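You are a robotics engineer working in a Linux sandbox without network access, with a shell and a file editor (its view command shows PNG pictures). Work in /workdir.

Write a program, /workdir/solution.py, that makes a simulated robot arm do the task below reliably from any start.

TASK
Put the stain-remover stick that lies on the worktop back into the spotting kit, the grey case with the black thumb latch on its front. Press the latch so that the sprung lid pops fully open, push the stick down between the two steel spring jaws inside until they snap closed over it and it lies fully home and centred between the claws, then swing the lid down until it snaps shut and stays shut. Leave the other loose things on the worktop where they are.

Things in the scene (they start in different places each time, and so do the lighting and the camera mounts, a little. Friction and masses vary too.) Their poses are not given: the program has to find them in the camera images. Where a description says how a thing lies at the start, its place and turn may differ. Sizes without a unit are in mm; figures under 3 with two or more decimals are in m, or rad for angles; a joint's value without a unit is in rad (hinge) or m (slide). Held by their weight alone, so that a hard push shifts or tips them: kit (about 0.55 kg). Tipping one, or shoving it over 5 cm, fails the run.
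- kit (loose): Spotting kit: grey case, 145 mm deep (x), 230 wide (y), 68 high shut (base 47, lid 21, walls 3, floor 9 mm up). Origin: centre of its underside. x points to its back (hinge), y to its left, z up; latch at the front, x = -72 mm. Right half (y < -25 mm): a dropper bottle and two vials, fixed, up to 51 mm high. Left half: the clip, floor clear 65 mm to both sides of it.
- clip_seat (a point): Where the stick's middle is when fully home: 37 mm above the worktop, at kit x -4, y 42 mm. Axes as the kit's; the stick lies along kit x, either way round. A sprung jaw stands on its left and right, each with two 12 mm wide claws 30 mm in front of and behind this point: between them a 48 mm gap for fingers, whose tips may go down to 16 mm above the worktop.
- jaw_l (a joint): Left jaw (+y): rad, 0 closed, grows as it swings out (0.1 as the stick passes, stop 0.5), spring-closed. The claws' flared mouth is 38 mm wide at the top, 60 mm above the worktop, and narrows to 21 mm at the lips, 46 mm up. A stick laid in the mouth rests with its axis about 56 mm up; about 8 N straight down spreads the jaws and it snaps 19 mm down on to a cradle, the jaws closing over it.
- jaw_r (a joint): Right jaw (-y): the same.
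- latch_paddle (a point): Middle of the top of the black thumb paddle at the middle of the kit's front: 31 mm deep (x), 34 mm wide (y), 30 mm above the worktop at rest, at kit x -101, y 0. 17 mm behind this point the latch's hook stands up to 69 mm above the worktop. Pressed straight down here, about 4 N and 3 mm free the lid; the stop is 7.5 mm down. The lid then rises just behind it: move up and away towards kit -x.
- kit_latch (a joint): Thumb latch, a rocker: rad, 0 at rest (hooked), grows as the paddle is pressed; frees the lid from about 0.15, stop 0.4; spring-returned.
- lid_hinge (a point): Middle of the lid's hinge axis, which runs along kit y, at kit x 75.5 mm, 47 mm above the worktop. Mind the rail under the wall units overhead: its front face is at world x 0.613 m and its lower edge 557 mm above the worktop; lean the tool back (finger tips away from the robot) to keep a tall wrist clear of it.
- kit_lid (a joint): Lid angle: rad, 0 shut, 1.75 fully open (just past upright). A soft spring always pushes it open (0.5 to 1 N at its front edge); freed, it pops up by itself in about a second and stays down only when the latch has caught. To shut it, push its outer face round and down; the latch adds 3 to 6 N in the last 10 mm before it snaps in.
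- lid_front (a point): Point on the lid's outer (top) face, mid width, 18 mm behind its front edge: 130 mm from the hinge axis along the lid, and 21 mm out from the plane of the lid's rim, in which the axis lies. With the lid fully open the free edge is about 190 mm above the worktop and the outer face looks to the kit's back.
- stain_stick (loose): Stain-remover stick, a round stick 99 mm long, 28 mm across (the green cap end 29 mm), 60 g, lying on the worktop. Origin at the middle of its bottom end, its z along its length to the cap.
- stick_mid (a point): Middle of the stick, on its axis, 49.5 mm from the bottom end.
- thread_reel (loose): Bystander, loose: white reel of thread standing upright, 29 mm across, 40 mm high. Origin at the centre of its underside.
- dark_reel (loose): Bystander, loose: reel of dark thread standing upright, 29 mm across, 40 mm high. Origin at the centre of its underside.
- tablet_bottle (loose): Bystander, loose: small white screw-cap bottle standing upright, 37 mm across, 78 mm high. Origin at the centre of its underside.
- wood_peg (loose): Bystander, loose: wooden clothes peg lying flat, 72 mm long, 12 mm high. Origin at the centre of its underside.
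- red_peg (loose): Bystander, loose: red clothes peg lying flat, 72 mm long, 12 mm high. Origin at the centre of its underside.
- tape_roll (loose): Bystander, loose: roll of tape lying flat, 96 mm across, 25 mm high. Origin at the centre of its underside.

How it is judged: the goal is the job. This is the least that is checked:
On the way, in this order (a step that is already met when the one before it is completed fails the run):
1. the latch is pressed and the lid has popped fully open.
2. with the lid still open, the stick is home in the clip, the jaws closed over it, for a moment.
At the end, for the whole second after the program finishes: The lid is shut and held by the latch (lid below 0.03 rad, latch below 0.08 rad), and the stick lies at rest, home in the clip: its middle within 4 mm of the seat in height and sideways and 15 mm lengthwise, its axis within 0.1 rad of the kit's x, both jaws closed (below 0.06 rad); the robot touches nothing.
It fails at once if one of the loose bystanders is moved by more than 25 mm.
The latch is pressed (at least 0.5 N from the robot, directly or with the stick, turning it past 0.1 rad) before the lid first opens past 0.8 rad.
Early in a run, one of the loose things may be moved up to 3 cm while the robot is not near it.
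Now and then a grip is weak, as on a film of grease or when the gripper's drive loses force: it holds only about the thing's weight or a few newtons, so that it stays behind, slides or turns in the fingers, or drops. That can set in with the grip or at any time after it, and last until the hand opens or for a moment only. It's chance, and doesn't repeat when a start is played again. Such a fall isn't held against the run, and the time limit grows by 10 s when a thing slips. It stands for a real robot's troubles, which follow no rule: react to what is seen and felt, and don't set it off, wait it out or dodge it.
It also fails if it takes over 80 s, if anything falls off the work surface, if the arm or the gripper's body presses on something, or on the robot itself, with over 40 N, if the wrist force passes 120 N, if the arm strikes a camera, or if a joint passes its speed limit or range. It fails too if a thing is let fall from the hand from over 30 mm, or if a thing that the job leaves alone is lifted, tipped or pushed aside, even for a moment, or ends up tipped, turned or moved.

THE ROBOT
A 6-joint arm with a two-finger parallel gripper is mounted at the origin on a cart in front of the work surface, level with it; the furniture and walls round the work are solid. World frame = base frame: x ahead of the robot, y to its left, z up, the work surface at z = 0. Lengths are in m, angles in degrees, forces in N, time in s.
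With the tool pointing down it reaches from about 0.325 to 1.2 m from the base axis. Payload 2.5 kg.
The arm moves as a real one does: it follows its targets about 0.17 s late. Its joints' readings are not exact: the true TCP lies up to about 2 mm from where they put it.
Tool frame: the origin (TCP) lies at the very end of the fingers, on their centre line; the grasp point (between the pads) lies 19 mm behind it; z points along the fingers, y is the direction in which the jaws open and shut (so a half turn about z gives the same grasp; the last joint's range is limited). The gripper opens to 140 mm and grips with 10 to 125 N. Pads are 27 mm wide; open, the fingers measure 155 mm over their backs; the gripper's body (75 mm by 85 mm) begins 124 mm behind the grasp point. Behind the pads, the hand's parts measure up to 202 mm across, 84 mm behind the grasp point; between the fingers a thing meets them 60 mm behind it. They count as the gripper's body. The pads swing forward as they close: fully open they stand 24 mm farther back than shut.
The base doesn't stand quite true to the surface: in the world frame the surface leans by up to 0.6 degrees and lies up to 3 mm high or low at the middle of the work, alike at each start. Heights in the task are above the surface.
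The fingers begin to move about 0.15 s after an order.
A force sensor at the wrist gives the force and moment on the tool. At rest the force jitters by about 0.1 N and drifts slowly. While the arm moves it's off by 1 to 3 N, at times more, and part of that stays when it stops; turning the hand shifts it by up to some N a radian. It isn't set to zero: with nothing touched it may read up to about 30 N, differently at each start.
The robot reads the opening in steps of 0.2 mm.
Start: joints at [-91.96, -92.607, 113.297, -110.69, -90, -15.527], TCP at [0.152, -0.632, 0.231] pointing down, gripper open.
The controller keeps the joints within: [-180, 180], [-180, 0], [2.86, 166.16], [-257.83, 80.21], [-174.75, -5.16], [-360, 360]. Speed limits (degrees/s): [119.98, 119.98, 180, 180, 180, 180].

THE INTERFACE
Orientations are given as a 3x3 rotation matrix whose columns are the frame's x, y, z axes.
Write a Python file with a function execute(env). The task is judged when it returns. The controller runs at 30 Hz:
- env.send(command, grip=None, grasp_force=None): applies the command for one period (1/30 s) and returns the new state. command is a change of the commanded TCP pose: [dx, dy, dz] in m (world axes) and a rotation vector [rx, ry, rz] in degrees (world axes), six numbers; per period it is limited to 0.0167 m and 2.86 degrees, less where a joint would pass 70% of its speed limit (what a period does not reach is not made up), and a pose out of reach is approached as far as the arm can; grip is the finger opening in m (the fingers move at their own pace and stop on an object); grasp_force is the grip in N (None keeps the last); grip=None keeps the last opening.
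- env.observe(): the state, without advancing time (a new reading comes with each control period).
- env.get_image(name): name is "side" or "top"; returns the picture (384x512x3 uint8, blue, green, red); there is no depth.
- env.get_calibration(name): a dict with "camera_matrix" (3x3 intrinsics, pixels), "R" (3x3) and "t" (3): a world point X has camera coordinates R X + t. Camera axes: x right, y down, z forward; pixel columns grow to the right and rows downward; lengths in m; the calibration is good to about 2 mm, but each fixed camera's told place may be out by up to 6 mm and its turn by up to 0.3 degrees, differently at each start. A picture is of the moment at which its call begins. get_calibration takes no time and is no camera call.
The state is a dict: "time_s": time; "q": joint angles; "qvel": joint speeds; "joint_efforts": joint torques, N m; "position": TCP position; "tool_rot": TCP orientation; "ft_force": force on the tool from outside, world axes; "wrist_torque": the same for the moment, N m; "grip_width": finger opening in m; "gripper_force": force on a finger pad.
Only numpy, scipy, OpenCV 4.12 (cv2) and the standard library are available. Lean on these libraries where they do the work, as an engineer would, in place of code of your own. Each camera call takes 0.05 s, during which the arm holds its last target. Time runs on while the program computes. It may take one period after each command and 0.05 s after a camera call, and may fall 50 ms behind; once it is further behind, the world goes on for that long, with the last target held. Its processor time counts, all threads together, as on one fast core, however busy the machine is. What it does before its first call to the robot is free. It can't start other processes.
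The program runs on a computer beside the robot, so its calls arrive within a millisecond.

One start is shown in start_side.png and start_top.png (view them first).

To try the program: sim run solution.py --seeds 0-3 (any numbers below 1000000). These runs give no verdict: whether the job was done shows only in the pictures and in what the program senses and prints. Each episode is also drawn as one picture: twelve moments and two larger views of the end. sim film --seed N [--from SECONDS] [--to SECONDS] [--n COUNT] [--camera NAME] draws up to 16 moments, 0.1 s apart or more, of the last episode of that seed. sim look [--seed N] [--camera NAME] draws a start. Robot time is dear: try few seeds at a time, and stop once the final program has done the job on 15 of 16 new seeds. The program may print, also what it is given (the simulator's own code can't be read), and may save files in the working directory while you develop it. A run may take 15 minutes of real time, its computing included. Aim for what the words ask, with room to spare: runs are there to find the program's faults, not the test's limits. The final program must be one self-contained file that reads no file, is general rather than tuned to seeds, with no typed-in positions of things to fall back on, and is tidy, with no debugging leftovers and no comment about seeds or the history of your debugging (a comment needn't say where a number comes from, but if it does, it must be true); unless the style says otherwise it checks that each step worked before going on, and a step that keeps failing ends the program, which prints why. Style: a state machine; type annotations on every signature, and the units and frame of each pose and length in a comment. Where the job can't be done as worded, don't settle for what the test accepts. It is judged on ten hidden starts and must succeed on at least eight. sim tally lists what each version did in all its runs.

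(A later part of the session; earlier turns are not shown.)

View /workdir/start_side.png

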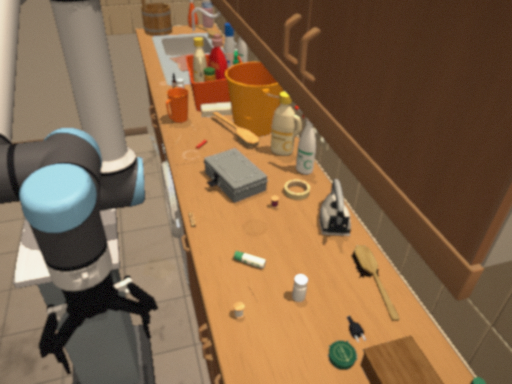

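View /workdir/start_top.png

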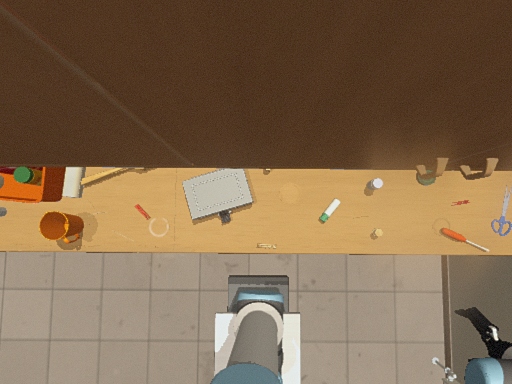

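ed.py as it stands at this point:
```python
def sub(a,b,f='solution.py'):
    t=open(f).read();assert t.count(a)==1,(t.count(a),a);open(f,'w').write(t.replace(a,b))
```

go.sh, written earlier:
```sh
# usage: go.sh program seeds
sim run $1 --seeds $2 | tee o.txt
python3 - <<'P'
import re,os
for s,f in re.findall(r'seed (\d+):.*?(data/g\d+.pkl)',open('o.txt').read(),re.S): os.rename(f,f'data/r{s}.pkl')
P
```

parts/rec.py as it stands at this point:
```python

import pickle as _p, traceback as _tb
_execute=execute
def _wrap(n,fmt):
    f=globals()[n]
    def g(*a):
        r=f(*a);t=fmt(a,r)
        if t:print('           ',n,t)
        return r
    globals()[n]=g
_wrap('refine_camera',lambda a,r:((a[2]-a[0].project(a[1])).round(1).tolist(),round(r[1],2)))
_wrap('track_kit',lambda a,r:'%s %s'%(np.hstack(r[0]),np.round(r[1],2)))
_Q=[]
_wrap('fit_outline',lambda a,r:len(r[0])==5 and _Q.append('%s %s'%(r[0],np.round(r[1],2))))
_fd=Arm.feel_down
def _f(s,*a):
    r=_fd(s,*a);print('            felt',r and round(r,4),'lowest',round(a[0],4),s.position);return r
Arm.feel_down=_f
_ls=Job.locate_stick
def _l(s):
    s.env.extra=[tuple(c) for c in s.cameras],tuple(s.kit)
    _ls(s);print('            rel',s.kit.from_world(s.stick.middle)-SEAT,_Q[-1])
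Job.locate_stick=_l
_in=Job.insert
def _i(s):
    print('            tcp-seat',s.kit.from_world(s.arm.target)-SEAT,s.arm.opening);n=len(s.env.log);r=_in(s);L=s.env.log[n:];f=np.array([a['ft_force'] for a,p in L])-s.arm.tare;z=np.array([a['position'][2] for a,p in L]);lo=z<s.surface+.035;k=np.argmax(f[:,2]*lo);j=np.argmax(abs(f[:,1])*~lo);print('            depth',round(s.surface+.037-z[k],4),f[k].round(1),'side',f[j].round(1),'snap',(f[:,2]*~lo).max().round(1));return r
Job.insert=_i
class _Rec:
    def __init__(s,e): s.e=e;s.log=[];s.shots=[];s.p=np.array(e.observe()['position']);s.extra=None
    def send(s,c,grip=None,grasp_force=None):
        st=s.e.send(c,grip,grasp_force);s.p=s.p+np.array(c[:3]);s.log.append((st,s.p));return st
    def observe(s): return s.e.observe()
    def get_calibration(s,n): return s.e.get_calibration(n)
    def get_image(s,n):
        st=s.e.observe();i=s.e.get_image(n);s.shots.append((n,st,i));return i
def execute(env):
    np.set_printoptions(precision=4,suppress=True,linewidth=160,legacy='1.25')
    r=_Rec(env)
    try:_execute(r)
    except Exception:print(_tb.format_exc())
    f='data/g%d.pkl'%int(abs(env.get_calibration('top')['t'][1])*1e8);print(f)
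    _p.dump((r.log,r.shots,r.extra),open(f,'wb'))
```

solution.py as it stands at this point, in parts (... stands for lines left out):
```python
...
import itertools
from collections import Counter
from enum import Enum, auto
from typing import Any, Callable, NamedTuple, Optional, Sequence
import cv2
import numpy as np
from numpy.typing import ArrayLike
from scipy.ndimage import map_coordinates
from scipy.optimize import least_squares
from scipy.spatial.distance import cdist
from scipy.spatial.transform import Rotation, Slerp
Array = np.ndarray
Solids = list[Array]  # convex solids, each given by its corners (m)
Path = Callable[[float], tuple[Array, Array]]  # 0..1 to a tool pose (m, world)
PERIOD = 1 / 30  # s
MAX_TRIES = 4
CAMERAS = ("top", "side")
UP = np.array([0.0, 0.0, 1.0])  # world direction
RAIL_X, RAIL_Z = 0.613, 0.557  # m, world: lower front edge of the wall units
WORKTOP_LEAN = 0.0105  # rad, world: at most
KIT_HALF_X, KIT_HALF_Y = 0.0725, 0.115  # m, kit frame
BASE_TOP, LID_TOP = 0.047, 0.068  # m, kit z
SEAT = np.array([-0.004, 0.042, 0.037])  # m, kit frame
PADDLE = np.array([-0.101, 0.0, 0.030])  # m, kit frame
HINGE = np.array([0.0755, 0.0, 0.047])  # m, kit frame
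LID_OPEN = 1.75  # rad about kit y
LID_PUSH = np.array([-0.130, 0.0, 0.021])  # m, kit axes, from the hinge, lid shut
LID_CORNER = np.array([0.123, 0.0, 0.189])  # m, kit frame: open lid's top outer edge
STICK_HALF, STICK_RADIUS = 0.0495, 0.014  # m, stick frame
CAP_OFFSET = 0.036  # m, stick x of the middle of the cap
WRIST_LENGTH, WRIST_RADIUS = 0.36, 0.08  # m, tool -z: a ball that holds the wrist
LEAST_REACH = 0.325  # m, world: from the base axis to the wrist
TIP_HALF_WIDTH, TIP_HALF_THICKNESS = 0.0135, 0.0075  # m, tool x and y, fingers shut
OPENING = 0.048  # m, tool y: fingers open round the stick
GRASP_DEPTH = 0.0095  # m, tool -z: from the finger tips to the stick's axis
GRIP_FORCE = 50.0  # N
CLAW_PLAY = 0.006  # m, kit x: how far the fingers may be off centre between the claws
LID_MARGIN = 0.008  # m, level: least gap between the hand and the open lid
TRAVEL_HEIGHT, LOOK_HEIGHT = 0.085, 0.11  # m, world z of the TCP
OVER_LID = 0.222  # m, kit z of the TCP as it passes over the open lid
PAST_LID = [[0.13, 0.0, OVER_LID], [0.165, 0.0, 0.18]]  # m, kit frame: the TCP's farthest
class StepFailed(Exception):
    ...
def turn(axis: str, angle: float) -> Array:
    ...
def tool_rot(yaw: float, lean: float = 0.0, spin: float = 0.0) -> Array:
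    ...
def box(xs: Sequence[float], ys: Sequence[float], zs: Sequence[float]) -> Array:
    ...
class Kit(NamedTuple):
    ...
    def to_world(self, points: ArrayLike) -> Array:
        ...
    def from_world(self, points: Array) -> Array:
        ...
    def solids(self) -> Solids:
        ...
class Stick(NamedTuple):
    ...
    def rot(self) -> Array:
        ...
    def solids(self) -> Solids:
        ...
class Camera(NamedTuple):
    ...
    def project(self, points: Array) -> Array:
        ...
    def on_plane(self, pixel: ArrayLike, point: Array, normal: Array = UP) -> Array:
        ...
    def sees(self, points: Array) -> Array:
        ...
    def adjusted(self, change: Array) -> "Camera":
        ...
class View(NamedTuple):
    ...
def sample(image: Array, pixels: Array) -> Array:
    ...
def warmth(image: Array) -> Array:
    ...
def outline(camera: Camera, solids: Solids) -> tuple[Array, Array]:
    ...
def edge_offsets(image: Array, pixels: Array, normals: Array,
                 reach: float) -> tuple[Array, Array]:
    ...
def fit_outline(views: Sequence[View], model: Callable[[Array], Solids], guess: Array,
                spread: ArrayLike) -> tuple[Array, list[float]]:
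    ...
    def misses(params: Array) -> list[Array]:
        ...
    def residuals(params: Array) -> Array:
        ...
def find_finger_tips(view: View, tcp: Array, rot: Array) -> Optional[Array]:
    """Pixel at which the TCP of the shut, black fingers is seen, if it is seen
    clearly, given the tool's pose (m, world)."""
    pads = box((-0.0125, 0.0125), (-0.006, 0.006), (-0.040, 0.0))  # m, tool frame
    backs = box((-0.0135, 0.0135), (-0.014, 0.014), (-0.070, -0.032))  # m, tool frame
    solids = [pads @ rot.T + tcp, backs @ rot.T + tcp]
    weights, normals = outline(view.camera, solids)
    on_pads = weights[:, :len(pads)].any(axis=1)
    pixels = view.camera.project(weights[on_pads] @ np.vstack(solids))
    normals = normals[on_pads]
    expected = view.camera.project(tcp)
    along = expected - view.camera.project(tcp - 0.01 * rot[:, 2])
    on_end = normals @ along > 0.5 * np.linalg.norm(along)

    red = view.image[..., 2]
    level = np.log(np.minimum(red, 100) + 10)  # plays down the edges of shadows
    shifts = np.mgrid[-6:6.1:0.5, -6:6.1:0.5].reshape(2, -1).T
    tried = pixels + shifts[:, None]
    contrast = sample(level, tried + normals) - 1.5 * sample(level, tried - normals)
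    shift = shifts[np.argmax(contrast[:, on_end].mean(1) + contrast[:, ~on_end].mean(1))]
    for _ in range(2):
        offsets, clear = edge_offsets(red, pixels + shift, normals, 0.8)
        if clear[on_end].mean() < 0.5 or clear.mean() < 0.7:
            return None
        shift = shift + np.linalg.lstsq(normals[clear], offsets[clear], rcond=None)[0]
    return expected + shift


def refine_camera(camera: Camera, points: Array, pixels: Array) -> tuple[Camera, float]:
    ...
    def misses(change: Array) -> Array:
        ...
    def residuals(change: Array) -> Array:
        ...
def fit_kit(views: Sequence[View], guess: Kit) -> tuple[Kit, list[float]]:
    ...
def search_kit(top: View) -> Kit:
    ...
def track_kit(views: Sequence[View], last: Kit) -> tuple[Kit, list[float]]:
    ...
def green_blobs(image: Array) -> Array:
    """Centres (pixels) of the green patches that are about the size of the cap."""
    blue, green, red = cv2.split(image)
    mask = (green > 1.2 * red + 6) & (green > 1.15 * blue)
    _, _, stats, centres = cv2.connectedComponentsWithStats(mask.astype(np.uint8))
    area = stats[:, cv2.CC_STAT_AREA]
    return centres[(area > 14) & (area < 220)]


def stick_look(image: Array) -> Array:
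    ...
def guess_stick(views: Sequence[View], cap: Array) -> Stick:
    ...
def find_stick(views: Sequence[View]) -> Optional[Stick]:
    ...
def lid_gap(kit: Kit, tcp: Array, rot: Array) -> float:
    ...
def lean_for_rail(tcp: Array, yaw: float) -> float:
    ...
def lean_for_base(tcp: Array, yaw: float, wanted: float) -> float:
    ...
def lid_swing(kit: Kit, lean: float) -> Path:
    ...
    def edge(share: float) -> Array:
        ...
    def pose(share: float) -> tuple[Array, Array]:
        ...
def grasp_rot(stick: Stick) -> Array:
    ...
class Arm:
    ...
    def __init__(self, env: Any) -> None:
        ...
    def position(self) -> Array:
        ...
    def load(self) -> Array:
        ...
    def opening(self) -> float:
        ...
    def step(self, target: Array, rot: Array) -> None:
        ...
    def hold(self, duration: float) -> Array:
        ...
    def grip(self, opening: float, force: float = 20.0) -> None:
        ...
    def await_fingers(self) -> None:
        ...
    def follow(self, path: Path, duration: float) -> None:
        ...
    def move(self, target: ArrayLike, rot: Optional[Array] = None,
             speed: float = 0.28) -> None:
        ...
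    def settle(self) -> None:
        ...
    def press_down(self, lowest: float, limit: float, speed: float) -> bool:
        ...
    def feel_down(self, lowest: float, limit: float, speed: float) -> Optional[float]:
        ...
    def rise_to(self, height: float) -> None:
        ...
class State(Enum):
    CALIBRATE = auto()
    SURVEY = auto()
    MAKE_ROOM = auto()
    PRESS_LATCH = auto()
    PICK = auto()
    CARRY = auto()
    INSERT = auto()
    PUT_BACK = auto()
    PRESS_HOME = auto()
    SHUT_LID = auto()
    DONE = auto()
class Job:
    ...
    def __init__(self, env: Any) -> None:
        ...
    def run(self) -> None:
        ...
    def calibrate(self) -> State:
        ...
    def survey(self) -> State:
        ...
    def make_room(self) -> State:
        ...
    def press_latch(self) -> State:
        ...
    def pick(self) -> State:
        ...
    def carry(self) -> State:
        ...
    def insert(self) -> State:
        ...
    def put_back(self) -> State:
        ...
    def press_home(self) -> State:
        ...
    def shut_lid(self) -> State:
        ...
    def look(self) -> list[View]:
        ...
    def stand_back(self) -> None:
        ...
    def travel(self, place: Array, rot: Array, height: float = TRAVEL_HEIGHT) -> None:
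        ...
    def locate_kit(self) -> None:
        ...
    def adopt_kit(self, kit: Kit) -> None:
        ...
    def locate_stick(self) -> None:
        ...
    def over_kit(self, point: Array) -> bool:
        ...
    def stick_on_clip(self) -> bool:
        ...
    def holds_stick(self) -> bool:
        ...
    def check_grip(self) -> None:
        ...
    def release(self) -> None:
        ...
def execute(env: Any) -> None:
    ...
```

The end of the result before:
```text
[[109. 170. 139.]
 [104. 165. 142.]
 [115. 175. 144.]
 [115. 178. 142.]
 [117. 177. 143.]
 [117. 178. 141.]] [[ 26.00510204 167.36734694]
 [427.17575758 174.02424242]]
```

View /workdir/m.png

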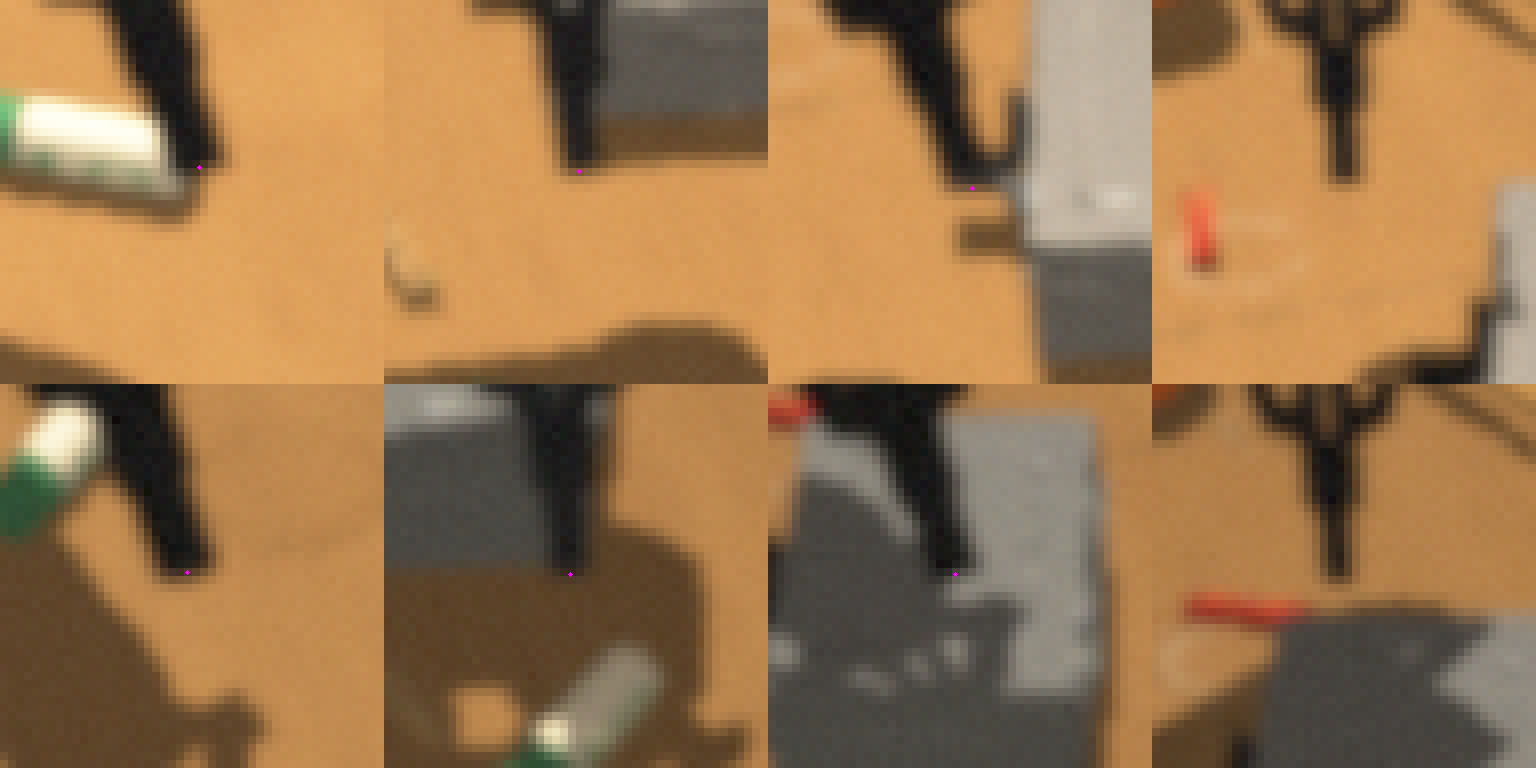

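```bash
cd /workdir; python3 - <<'E'
from ed import sub
sub('(green > 1.2 * red + 6) & (green > 1.15 * blue)','(green > 1.05 * np.maximum(red, blue) + 5) & (red + blue < 1.62 * green)')
sub('sample(level, tried + normals) - 1.5 * sample(level, tried - normals)','sample(level, tried + 1.4 * normals) - sample(level, tried - 1.4 * normals)')
sub('np.log(np.minimum(red, 100) + 10)','np.log(np.minimum(red, 130) + 10)')
from solution import *
import pickle
for sd in range(4):
  log,shots,ex=pickle.load(open(f'data/r{sd}.pkl','rb'));d=pickle.load(open(f'data/s{sd}.pkl','rb'))
  for k,n in enumerate(CAMERAS):
    c=d[n+'c'];cam=Camera(c['camera_matrix'],c['R'],-c['R'].T@c['t']);r=[]
    for _,s,i in shots[k:8:2]:
      px=find_finger_tips(View(cam,i.astype('f4')),s['position'],s['tool_rot']);r.append(None if px is None else (px-cam.project(s['position'])).round(1).tolist())
    print(sd,n,r,[len(green_blobs(i.astype('f4'))) for _,s,i in shots[8+k::2]])
print(green_blobs(cv2.imread('pics/look_65.png').astype('f4')))
sub("_wrap('track_kit',lambda a,r:'%s %s'%(np.hstack(r[0]),np.round(r[1],2)))","_T=[]\n_wrap('track_kit',lambda a,r:_T.append(np.round(r[1],2).tolist()))\n_ak=Job.adopt_kit\ndef _a(s,k):\n    print('            kit',np.hstack(k),_T[-2:]);_ak(s,k)\nJob.adopt_kit=_a",'parts/rec.py')
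E
cat solution.py parts/rec.py > dev.py; sh go.sh dev.py 83,36,51,71
```

```text
0 top [[-0.3, -0.8], [-0.4, -1.2], [-0.5, -1.1], [-0.6, -1.4]] [3, 2, 3, 2, 2, 3, 1, 3, 2, 2, 2, 2]
0 side [[-1.3, -0.7], [-0.9, -0.5], [-1.2, -0.8], [-0.9, -0.7]] [5, 5, 5, 5, 5, 5, 5, 4, 5, 5, 5, 4]
1 top [[-2.4, 1.1], [-2.2, 1.1], [-2.4, 1.1], [-2.3, 1.0]] [3, 3, 3, 3, 3, 3, 3, 2, 3, 3, 3, 2]
1 side [[1.2, 0.1], [1.2, 0.0], [1.0, 0.1], [1.3, 0.1]] [5, 5, 5, 5, 5, 5, 4, 5, 5, 5, 5, 4]
2 top [[-0.5, -1.3], [-0.7, -1.4], [-0.8, -1.3], [-0.9, -1.5]] [2, 2, 2, 2, 2, 2, 1, 2, 2, 2, 2, 2, 2, 2, 2, 1]
2 side [[0.4, -3.1], [0.2, -2.8], [0.8, -0.6], [0.0, -2.6]] [5, 5, 5, 5, 5, 5, 5, 3, 5, 5, 5, 5, 5, 5, 5, 4]
3 top [[1.5, -0.4], [1.3, -0.3], [1.6, -0.7], [1.0, 0.0]] [3, 3, 3, 3, 3, 3, 2, 2, 3, 3, 3, 2]
3 side [[1.1, -0.2], [1.1, 0.3], [1.3, 0.4], [1.1, 0.6]] [5, 5, 5, 5, 5, 5, 4, 5, 5, 5, 5, 4]
[[ 26.22966507 167.40191388]
 [427.2287234  173.73404255]
 [306.5        209.32352941]]
seed 83: ran (41.74 s, 0.17 s of it while the program computed)
  peaks (forces smoothed over 0.04 s; joint_speed as a share of its limit): {'wrist_N': 26.33, 'joint_speed': 0.53}
  printed:
      0.0 s  CALIBRATE
                refine_camera ([[-1.3, -2.7], [-1.4, -2.6], [-1.4, -2.4], [-1.5, -2.4]], 0.11)
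                refine_camera ([[-1.2, -0.9], [-1.0, -0.5], [-1.1, -0.9], [-1.0, -0.8]], 0.13)
      6.7 s  SURVEY
                kit [ 0.6286  0.0425 -0.0001 -0.1284  0.    ] [[0.94, 0.95], [0.74, 0.47]]
                rel [-0.0713 -0.2523 -0.0225] [ 0.527  -0.1564  0.0144  3.1462 -0.025 ] [1.   0.93]
      8.6 s  PRESS_LATCH
                felt 0.0318 lowest 0.0219 [0.5285 0.0554 0.0311]
     13.6 s  SURVEY
                kit [ 0.6276  0.0421 -0.0001 -0.1317  1.75  ] [[0.95, 0.52], [0.75, 0.91]]
                rel [-0.0696 -0.252  -0.0225] [ 0.5271 -0.1564  0.0138  3.1473 -0.029 ] [1.   0.93]
     16.3 s  PICK
     20.7 s  CARRY
     22.8 s  INSERT
                tcp-seat [-0.0008  0.      0.0195] 0.024961
                depth 0.0089 [-6.8  3.  20.6] side [-0.5  4.   6.9] snap 10.3
     25.5 s  SURVEY
                kit [ 0.6279  0.0399 -0.0003 -0.1338  1.75  ] [[0.96, 0.51], [0.76, 0.89]]
                rel [ 0.0004  0.0059 -0.0008] [0.6308 0.0879 0.0355 3.0615 0.0003] [0.74 0.96]
     27.9 s  PRESS_HOME
                felt 0.0512 lowest 0.0463 [0.6303 0.0821 0.051 ]
     31.1 s  SHUT_LID
     38.8 s  SURVEY
                kit [ 0.6304  0.0399 -0.0006 -0.136   0.    ] [[0.95, 0.94], [0.75, 0.43]]
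    Done: the stick is home and the lid is latched.
    data/g60300609.pkl
seed 36: ran (41.86 s, 0.12 s of it while the program computed)
  peaks (forces smoothed over 0.04 s; joint_speed as a share of its limit): {'wrist_N': 28.54, 'joint_speed': 0.64}
  printed:
      0.0 s  CALIBRATE
                refine_camera ([[0.8, 1.1], [0.9, 1.2], [0.5, 1.2], [0.3, 1.3]], 0.13)
                refine_camera ([[-0.8, -1.2], [-0.6, 1.5], [-0.7, -1.1], [-0.6, -0.9]], 0.13)
      6.7 s  SURVEY
                kit [ 0.4773  0.1624 -0.0025 -0.0608  0.    ] [[0.94, 0.9], [0.47, 0.36]]
                rel [ 0.1484 -0.32   -0.0203] [ 0.6045 -0.1239  0.0143  4.1381  0.0529] [1. 1.]
      8.6 s  PRESS_LATCH
                felt 0.03 lowest 0.0195 [0.3765 0.1685 0.0293]
     13.0 s  SURVEY
                kit [ 0.4768  0.163  -0.0022 -0.0672  1.75  ] [[0.72, 0.48], [0.93, 0.92]]
                rel [ 0.1507 -0.3195 -0.0201] [ 0.6045 -0.1237  0.0148  4.1399  0.0593] [1. 1.]
     15.7 s  PICK
     20.4 s  CARRY
     23.6 s  INSERT
                tcp-seat [0.0003 0.     0.0195] 0.024961
                depth 0.0085 [-9.3  0.  27.6] side [-1.8  0.9  9.3] snap 10.2
     26.3 s  SURVEY
                kit [ 0.4774  0.1628 -0.0023 -0.0757  1.75  ] [[0.72, 0.46], [0.96, 0.87]]
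                rel [0.     0.0025 0.0007] [ 0.4768  0.2075  0.0356  3.0979 -0.0118] [0.94 0.94]
     28.4 s  PRESS_HOME
                felt 0.0497 lowest 0.0449 [0.4773 0.2051 0.0496]
     31.5 s  SHUT_LID
     39.2 s  SURVEY
                kit [ 0.4796  0.1622 -0.002  -0.0774  0.    ] [[0.93, 0.92], [0.45, 0.38]]
    Done: the stick is home and the lid is latched.
    data/g61887512.pkl
seed 51: ran (40.83 s, 0.17 s of it while the program computed)
  peaks (forces smoothed over 0.04 s; joint_speed as a share of its limit): {'wrist_N': 23.9, 'joint_speed': 0.53}
  printed:
      0.0 s  CALIBRATE
                refine_camera ([[-1.5, 0.8], [-1.5, 0.7], [-1.6, 0.6], [-1.8, 0.5]], 0.08)
                refine_camera ([[-1.5, -0.8], [-1.4, -0.9], [-1.5, -0.9], [-1.3, -1.0]], 0.07)
      6.7 s  SURVEY
                kit [ 0.6101 -0.0983 -0.0028 -0.1735  0.    ] [[0.96, 0.93], [0.71, 0.4]]
                rel [-0.1532  0.0797 -0.0207] [0.4763 0.0487 0.0135 3.3333 0.0038] [1.  0.9]
      8.6 s  PRESS_LATCH
                felt 0.0324 lowest 0.0192 [ 0.5106 -0.0809  0.0316]
     13.4 s  SURVEY
                kit [ 0.6082 -0.0998  0.0015 -0.1817  1.75  ] [[0.88, 0.55], [0.89, 0.92]]
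                rel [-0.1525  0.0802 -0.0208] [0.4763 0.0487 0.016  3.3335 0.0027] [1.   0.88]
     16.2 s  PICK
     20.3 s  CARRY
     22.2 s  INSERT
                tcp-seat [-0.001   0.      0.0195] 0.024732
                depth 0.0059 [-6.6  4.4 21. ] side [-0.6  4.6  7.1] snap 10.2
     24.6 s  SURVEY
                kit [ 0.6084 -0.1015  0.0014 -0.1883  1.75  ] [[0.89, 0.54], [0.93, 0.89]]
                rel [-0.0002  0.0042  0.0015] [ 0.6129 -0.0553  0.0383  3.0171  0.0393] [0.56 1.  ]
     26.9 s  PRESS_HOME
                felt 0.0516 lowest 0.0468 [ 0.6129 -0.0596  0.0513]
     30.2 s  SHUT_LID
     37.9 s  SURVEY
                kit [ 0.6112 -0.1003 -0.0002 -0.18    0.    ] [[0.96, 0.93], [0.73, 0.4]]
    Done: the stick is home and the lid is latched.
    data/g59654576.pkl
seed 71: ran (41.79 s, 0.16 s of it while the program computed)
  peaks (forces smoothed over 0.04 s; joint_speed as a share of its limit): {'wrist_N': 25.07, 'joint_speed': 0.53}
  printed:
      0.0 s  CALIBRATE
                refine_camera ([[-0.7, 1.3], [-0.8, 1.2], [-0.8, 1.0], [-1.1, 0.9]], 0.09)
                refine_camera ([[-0.6, -1.2], [-0.7, -1.0], [-0.8, -1.1], [-0.4, -0.7]], 0.17)
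      6.7 s  SURVEY
                kit [ 0.6     0.0971 -0.0003  0.0824  0.    ] [[0.97, 0.97], [0.73, 0.4]]
                rel [-0.0641 -0.3194 -0.0237] [ 0.555  -0.185   0.013   3.078  -0.0032] [1.   0.98]
      8.6 s  PRESS_LATCH
                felt 0.0316 lowest 0.0217 [0.4995 0.0887 0.0309]
     13.4 s  SURVEY
                kit [ 0.5997  0.0986 -0.0018  0.0844  1.75  ] [[0.79, 0.54], [0.94, 0.97]]
                rel [-0.0644 -0.3207 -0.0237] [ 0.555  -0.1849  0.0124  3.0776 -0.0093] [1.   0.98]
     15.9 s  PICK
     20.4 s  CARRY
     22.6 s  INSERT
                tcp-seat [0.0009 0.     0.0195] 0.024961
                depth 0.0108 [-7.2 -0.6 20.9] side [-1.8 -1.   9.6] snap 10.1
     25.7 s  SURVEY
                kit [ 0.6003  0.0988 -0.0018  0.0812  1.75  ] [[0.79, 0.54], [0.94, 0.96]]
                rel [ 0.0001  0.0008 -0.0016] [ 0.5929  0.1411  0.0345  3.2384 -0.008 ] [0.66 0.92]
     28.0 s  PRESS_HOME
                felt 0.0508 lowest 0.0461 [0.5936 0.1403 0.0506]
     31.2 s  SHUT_LID
     38.9 s  SURVEY
                kit [ 0.6021  0.0973 -0.0012  0.0757  0.    ] [[0.97, 0.97], [0.86, 0.4]]
    Done: the stick is home and the lid is latched.
    data/g59118812.pkl
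seed 36 drawn, picture: /workdir/pics/film_24_36.png
seed 51 drawn, picture: /workdir/pics/film_24_51.png
seed 71 drawn, picture: /workdir/pics/film_24_71.png
seed 83 drawn, picture: /workdir/pics/film_24_83.png
4 run
```

```bash
cd /workdir; cat > t2.py <<'E'
from solution import *
import pickle
np.set_printoptions(precision=4,suppress=True,legacy='1.25')
rows=[[],[]]
for sd in(83,51,36,71,0,1,2,3):
    log,shots,(cams,kit)=pickle.load(open(f'data/r{sd}.pkl','rb'));cams=[Camera(*c) for c in cams];kit=Kit(*kit)
    V=[View(c,s[2].astype('f4')) for c,s in zip(cams,shots[-4:-2])];st=find_stick(V)
    k2,q=track_kit(V,kit);kt,qt=fit_kit(V[:1],kit)
    print(sd,k2.from_world(st.middle)-SEAT,np.round(q,2),'top only',kt.from_world(st.middle)-SEAT,kt.yaw-k2.yaw)
    if len(rows[0])<3:
      for r,(c,im) in zip(rows,V):
        o=np.round(c.project(kit.to_world([0,0,.06]))).astype(int)-45
        v=cv2.resize(im[o[1]:o[1]+90,o[0]:o[0]+90].astype('u1'),None,fx=7,fy=7,interpolation=0)
        for so in(k2.solids(),st.solids()):
            W,N=outline(c,so)
            for p in c.project(W@np.vstack(so)):cv2.circle(v,tuple(((p-o+.5)*7).astype(int)),1,(255,0,255),-1)
        r.append(v)
cv2.imwrite('m.png',np.vstack([np.hstack(r) for r in rows]))
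E
python3 t2.py
```

View /workdir/m.png

```text
83 [ 0.0004  0.0059 -0.0013] [0.76 0.87] top only [ 0.0025  0.0053 -0.0299] 0.00718588525516578
51 [-0.0002  0.0042 -0.0001] [0.91 0.9 ] top only [ 0.0008  0.002  -0.0242] 0.005527844647945868
36 [0.     0.0025 0.001 ] [0.96 0.88] top only [ 0.0011  0.0038 -0.0115] 0.002434037155415139
71 [ 0.0002  0.0009 -0.0008] [0.95 0.96] top only [ 0.0011  0.0031 -0.0235] 0.002344650160173989
0 [0.0006 0.0026 0.0008] [0.86 0.91] top only [ 0.001   0.0034 -0.0147] -0.0028021042455949052
1 [-0.0013 -0.0013 -0.0011] [0.93 0.94] top only [-0.0014 -0.002  -0.0087] 0.005394496815766869
2 [-0.0007  0.0023  0.0001] [0.92 0.96] top only [-0.0008  0.0041 -0.0141] -4.7193587500771184e-05
3 [-0.0033  0.001   0.0107] [0.92 0.8 ] top only [-0.0014 -0.0019 -0.0071] 0.007553326430651042
```

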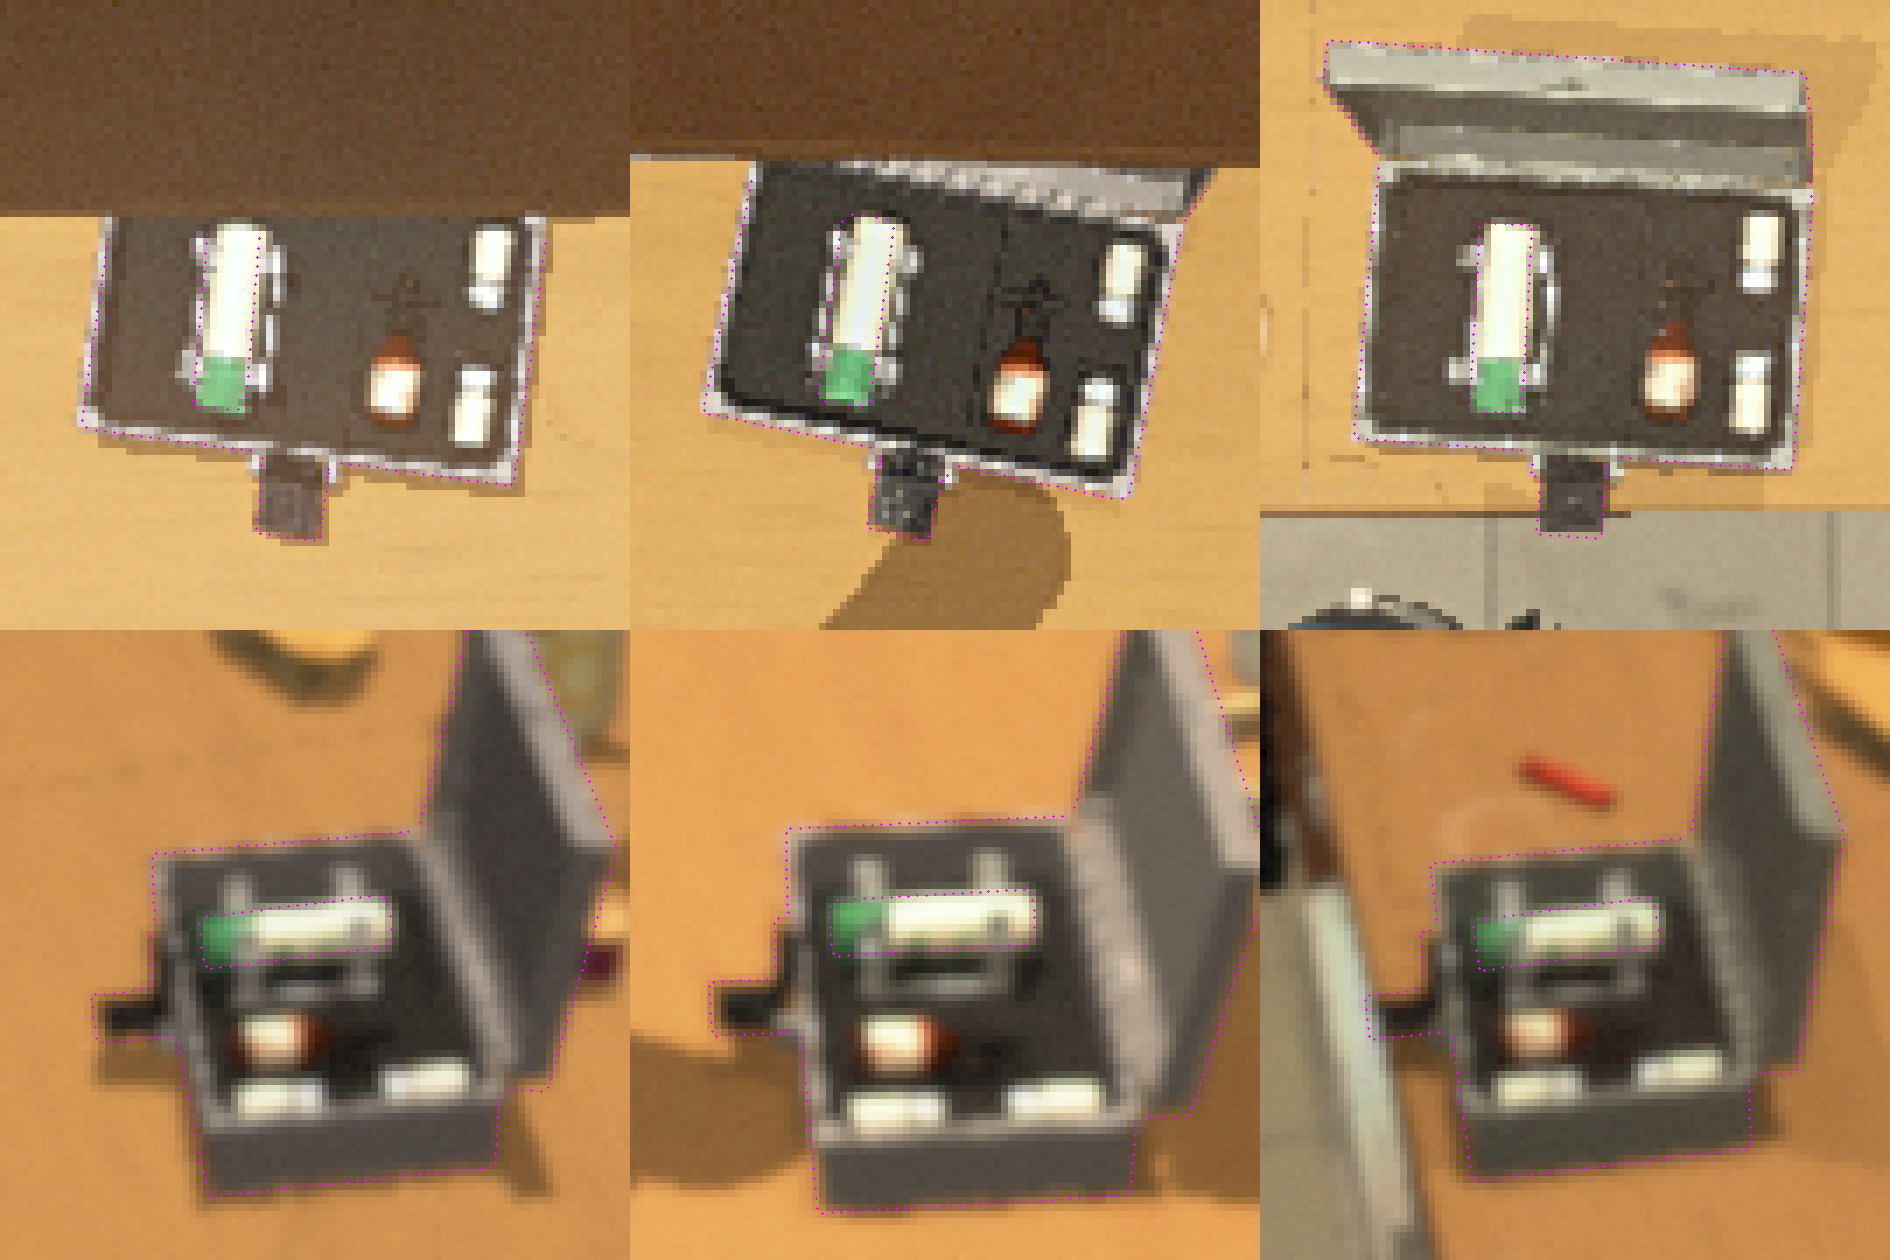

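```bash
cd /workdir; python3 - <<'E'
from solution import *
import pickle
np.set_printoptions(precision=4,suppress=True,legacy='1.25')
for sd in(3,1,71):
    log,shots,(cams,kit)=pickle.load(open(f'data/r{sd}.pkl','rb'));cams=[Camera(*c) for c in cams];kit=Kit(*kit)
    V=[View(c,s[2].astype('f4')) for c,s in zip(cams,shots[-4:-2])]
    cap=kit.to_world(SEAT-[.036,0,0]);P=[]
    for c,im in V:
        b=green_blobs(im);d=b-c.project(cap);k=np.linalg.norm(d,axis=1).argmin();print(d[k]);P.append(b[k])
    W=[View(c,stick_look(i)) for c,i in V]
    for z in(.014,.025,.037,.047,.056):
        g=guess_stick(W,cams[0].on_plane(P[0],z*UP))
        print(z,np.hstack(g),*fit_outline(W,lambda p: Stick(p[:3], p[3], p[4]).solids(),np.hstack(g),[0.005, 0.005, 0.005, 0.1, 0.1]))
E
```

```text
[0.2675 1.0137]
[-1.4464  0.1851]
0.014 [ 0.5668 -0.2313  0.032   3.2289 -0.5236] [ 0.5732 -0.2285  0.0381  3.1773  0.0032] [0.8627450980392157, 0.7619047619047619]
0.025 [ 0.5701 -0.2291  0.0343  3.2289 -0.2618] [ 0.5732 -0.2285  0.0381  3.1804  0.0091] [0.8627450980392157, 0.8095238095238095]
0.037 [ 0.5699 -0.2302  0.0463  3.1416 -0.2618] [ 0.5716 -0.2269  0.0485  3.2238 -0.2414] [0.7450980392156863, 0.46774193548387094]
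0.047 [ 0.5708 -0.2285  0.047   3.1416  0.    ] [ 0.5732 -0.2285  0.0382  3.1797  0.009 ] [0.8627450980392157, 0.8095238095238095]
0.056 [ 0.5693 -0.227   0.0467  3.1416  0.2618] [ 0.5731 -0.2279  0.0417  3.1605  0.1538] [0.84, 0.5161290322580645]
[0.2521 0.7474]
[-1.0174  0.1085]
0.014 [ 0.5207 -0.1768  0.032   3.4907 -0.5236] [ 0.5285 -0.1746  0.0455  3.4393 -0.3582] [0.7884615384615384, 0.5409836065573771]
0.025 [ 0.525  -0.177   0.0343  3.4034 -0.2618] [ 0.528  -0.1754  0.0378  3.4092  0.028 ] [0.7592592592592593, 0.8333333333333334]
0.037 [ 0.5257 -0.1783  0.0463  3.3161 -0.2618] [ 0.5283 -0.1757  0.0382  3.397   0.012 ] [0.7777777777777778, 0.85]
0.047 [ 0.5263 -0.1736  0.047   3.4034  0.    ] [ 0.5282 -0.1747  0.046   3.4462 -0.4071] [0.8269230769230769, 0.45]
0.056 [ 0.5251 -0.1727  0.0467  3.4034  0.2618] [ 0.5274 -0.175   0.0403  3.404   0.0988] [0.7307692307692307, 0.65]
[-0.076  0.14 ]
[-1.1425  0.1205]
0.014 [ 0.5892  0.1402  0.032   3.1416 -0.5236] [ 0.5913  0.1399  0.0448  3.2069 -0.3197] [0.6326530612244898, 0.58]
0.025 [ 0.5919  0.1419  0.0343  3.2289 -0.2618] [ 0.5929  0.1411  0.0344  3.2378 -0.0057] [0.64, 0.8958333333333334]
0.037 [0.5923 0.1407 0.037  3.2289 0.    ] [ 0.5929  0.1411  0.0345  3.2384 -0.0081] [0.66, 0.9166666666666666]
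0.047 [0.5916 0.1395 0.047  3.2289 0.    ] [ 0.5911  0.1396  0.0466  3.2046 -0.3105] [0.58, 0.6]
0.056 [0.5898 0.1384 0.0467 3.2289 0.2618] [0.5929 0.1403 0.0467 3.3099 0.3599] [0.625, 0.6086956521739131]
```

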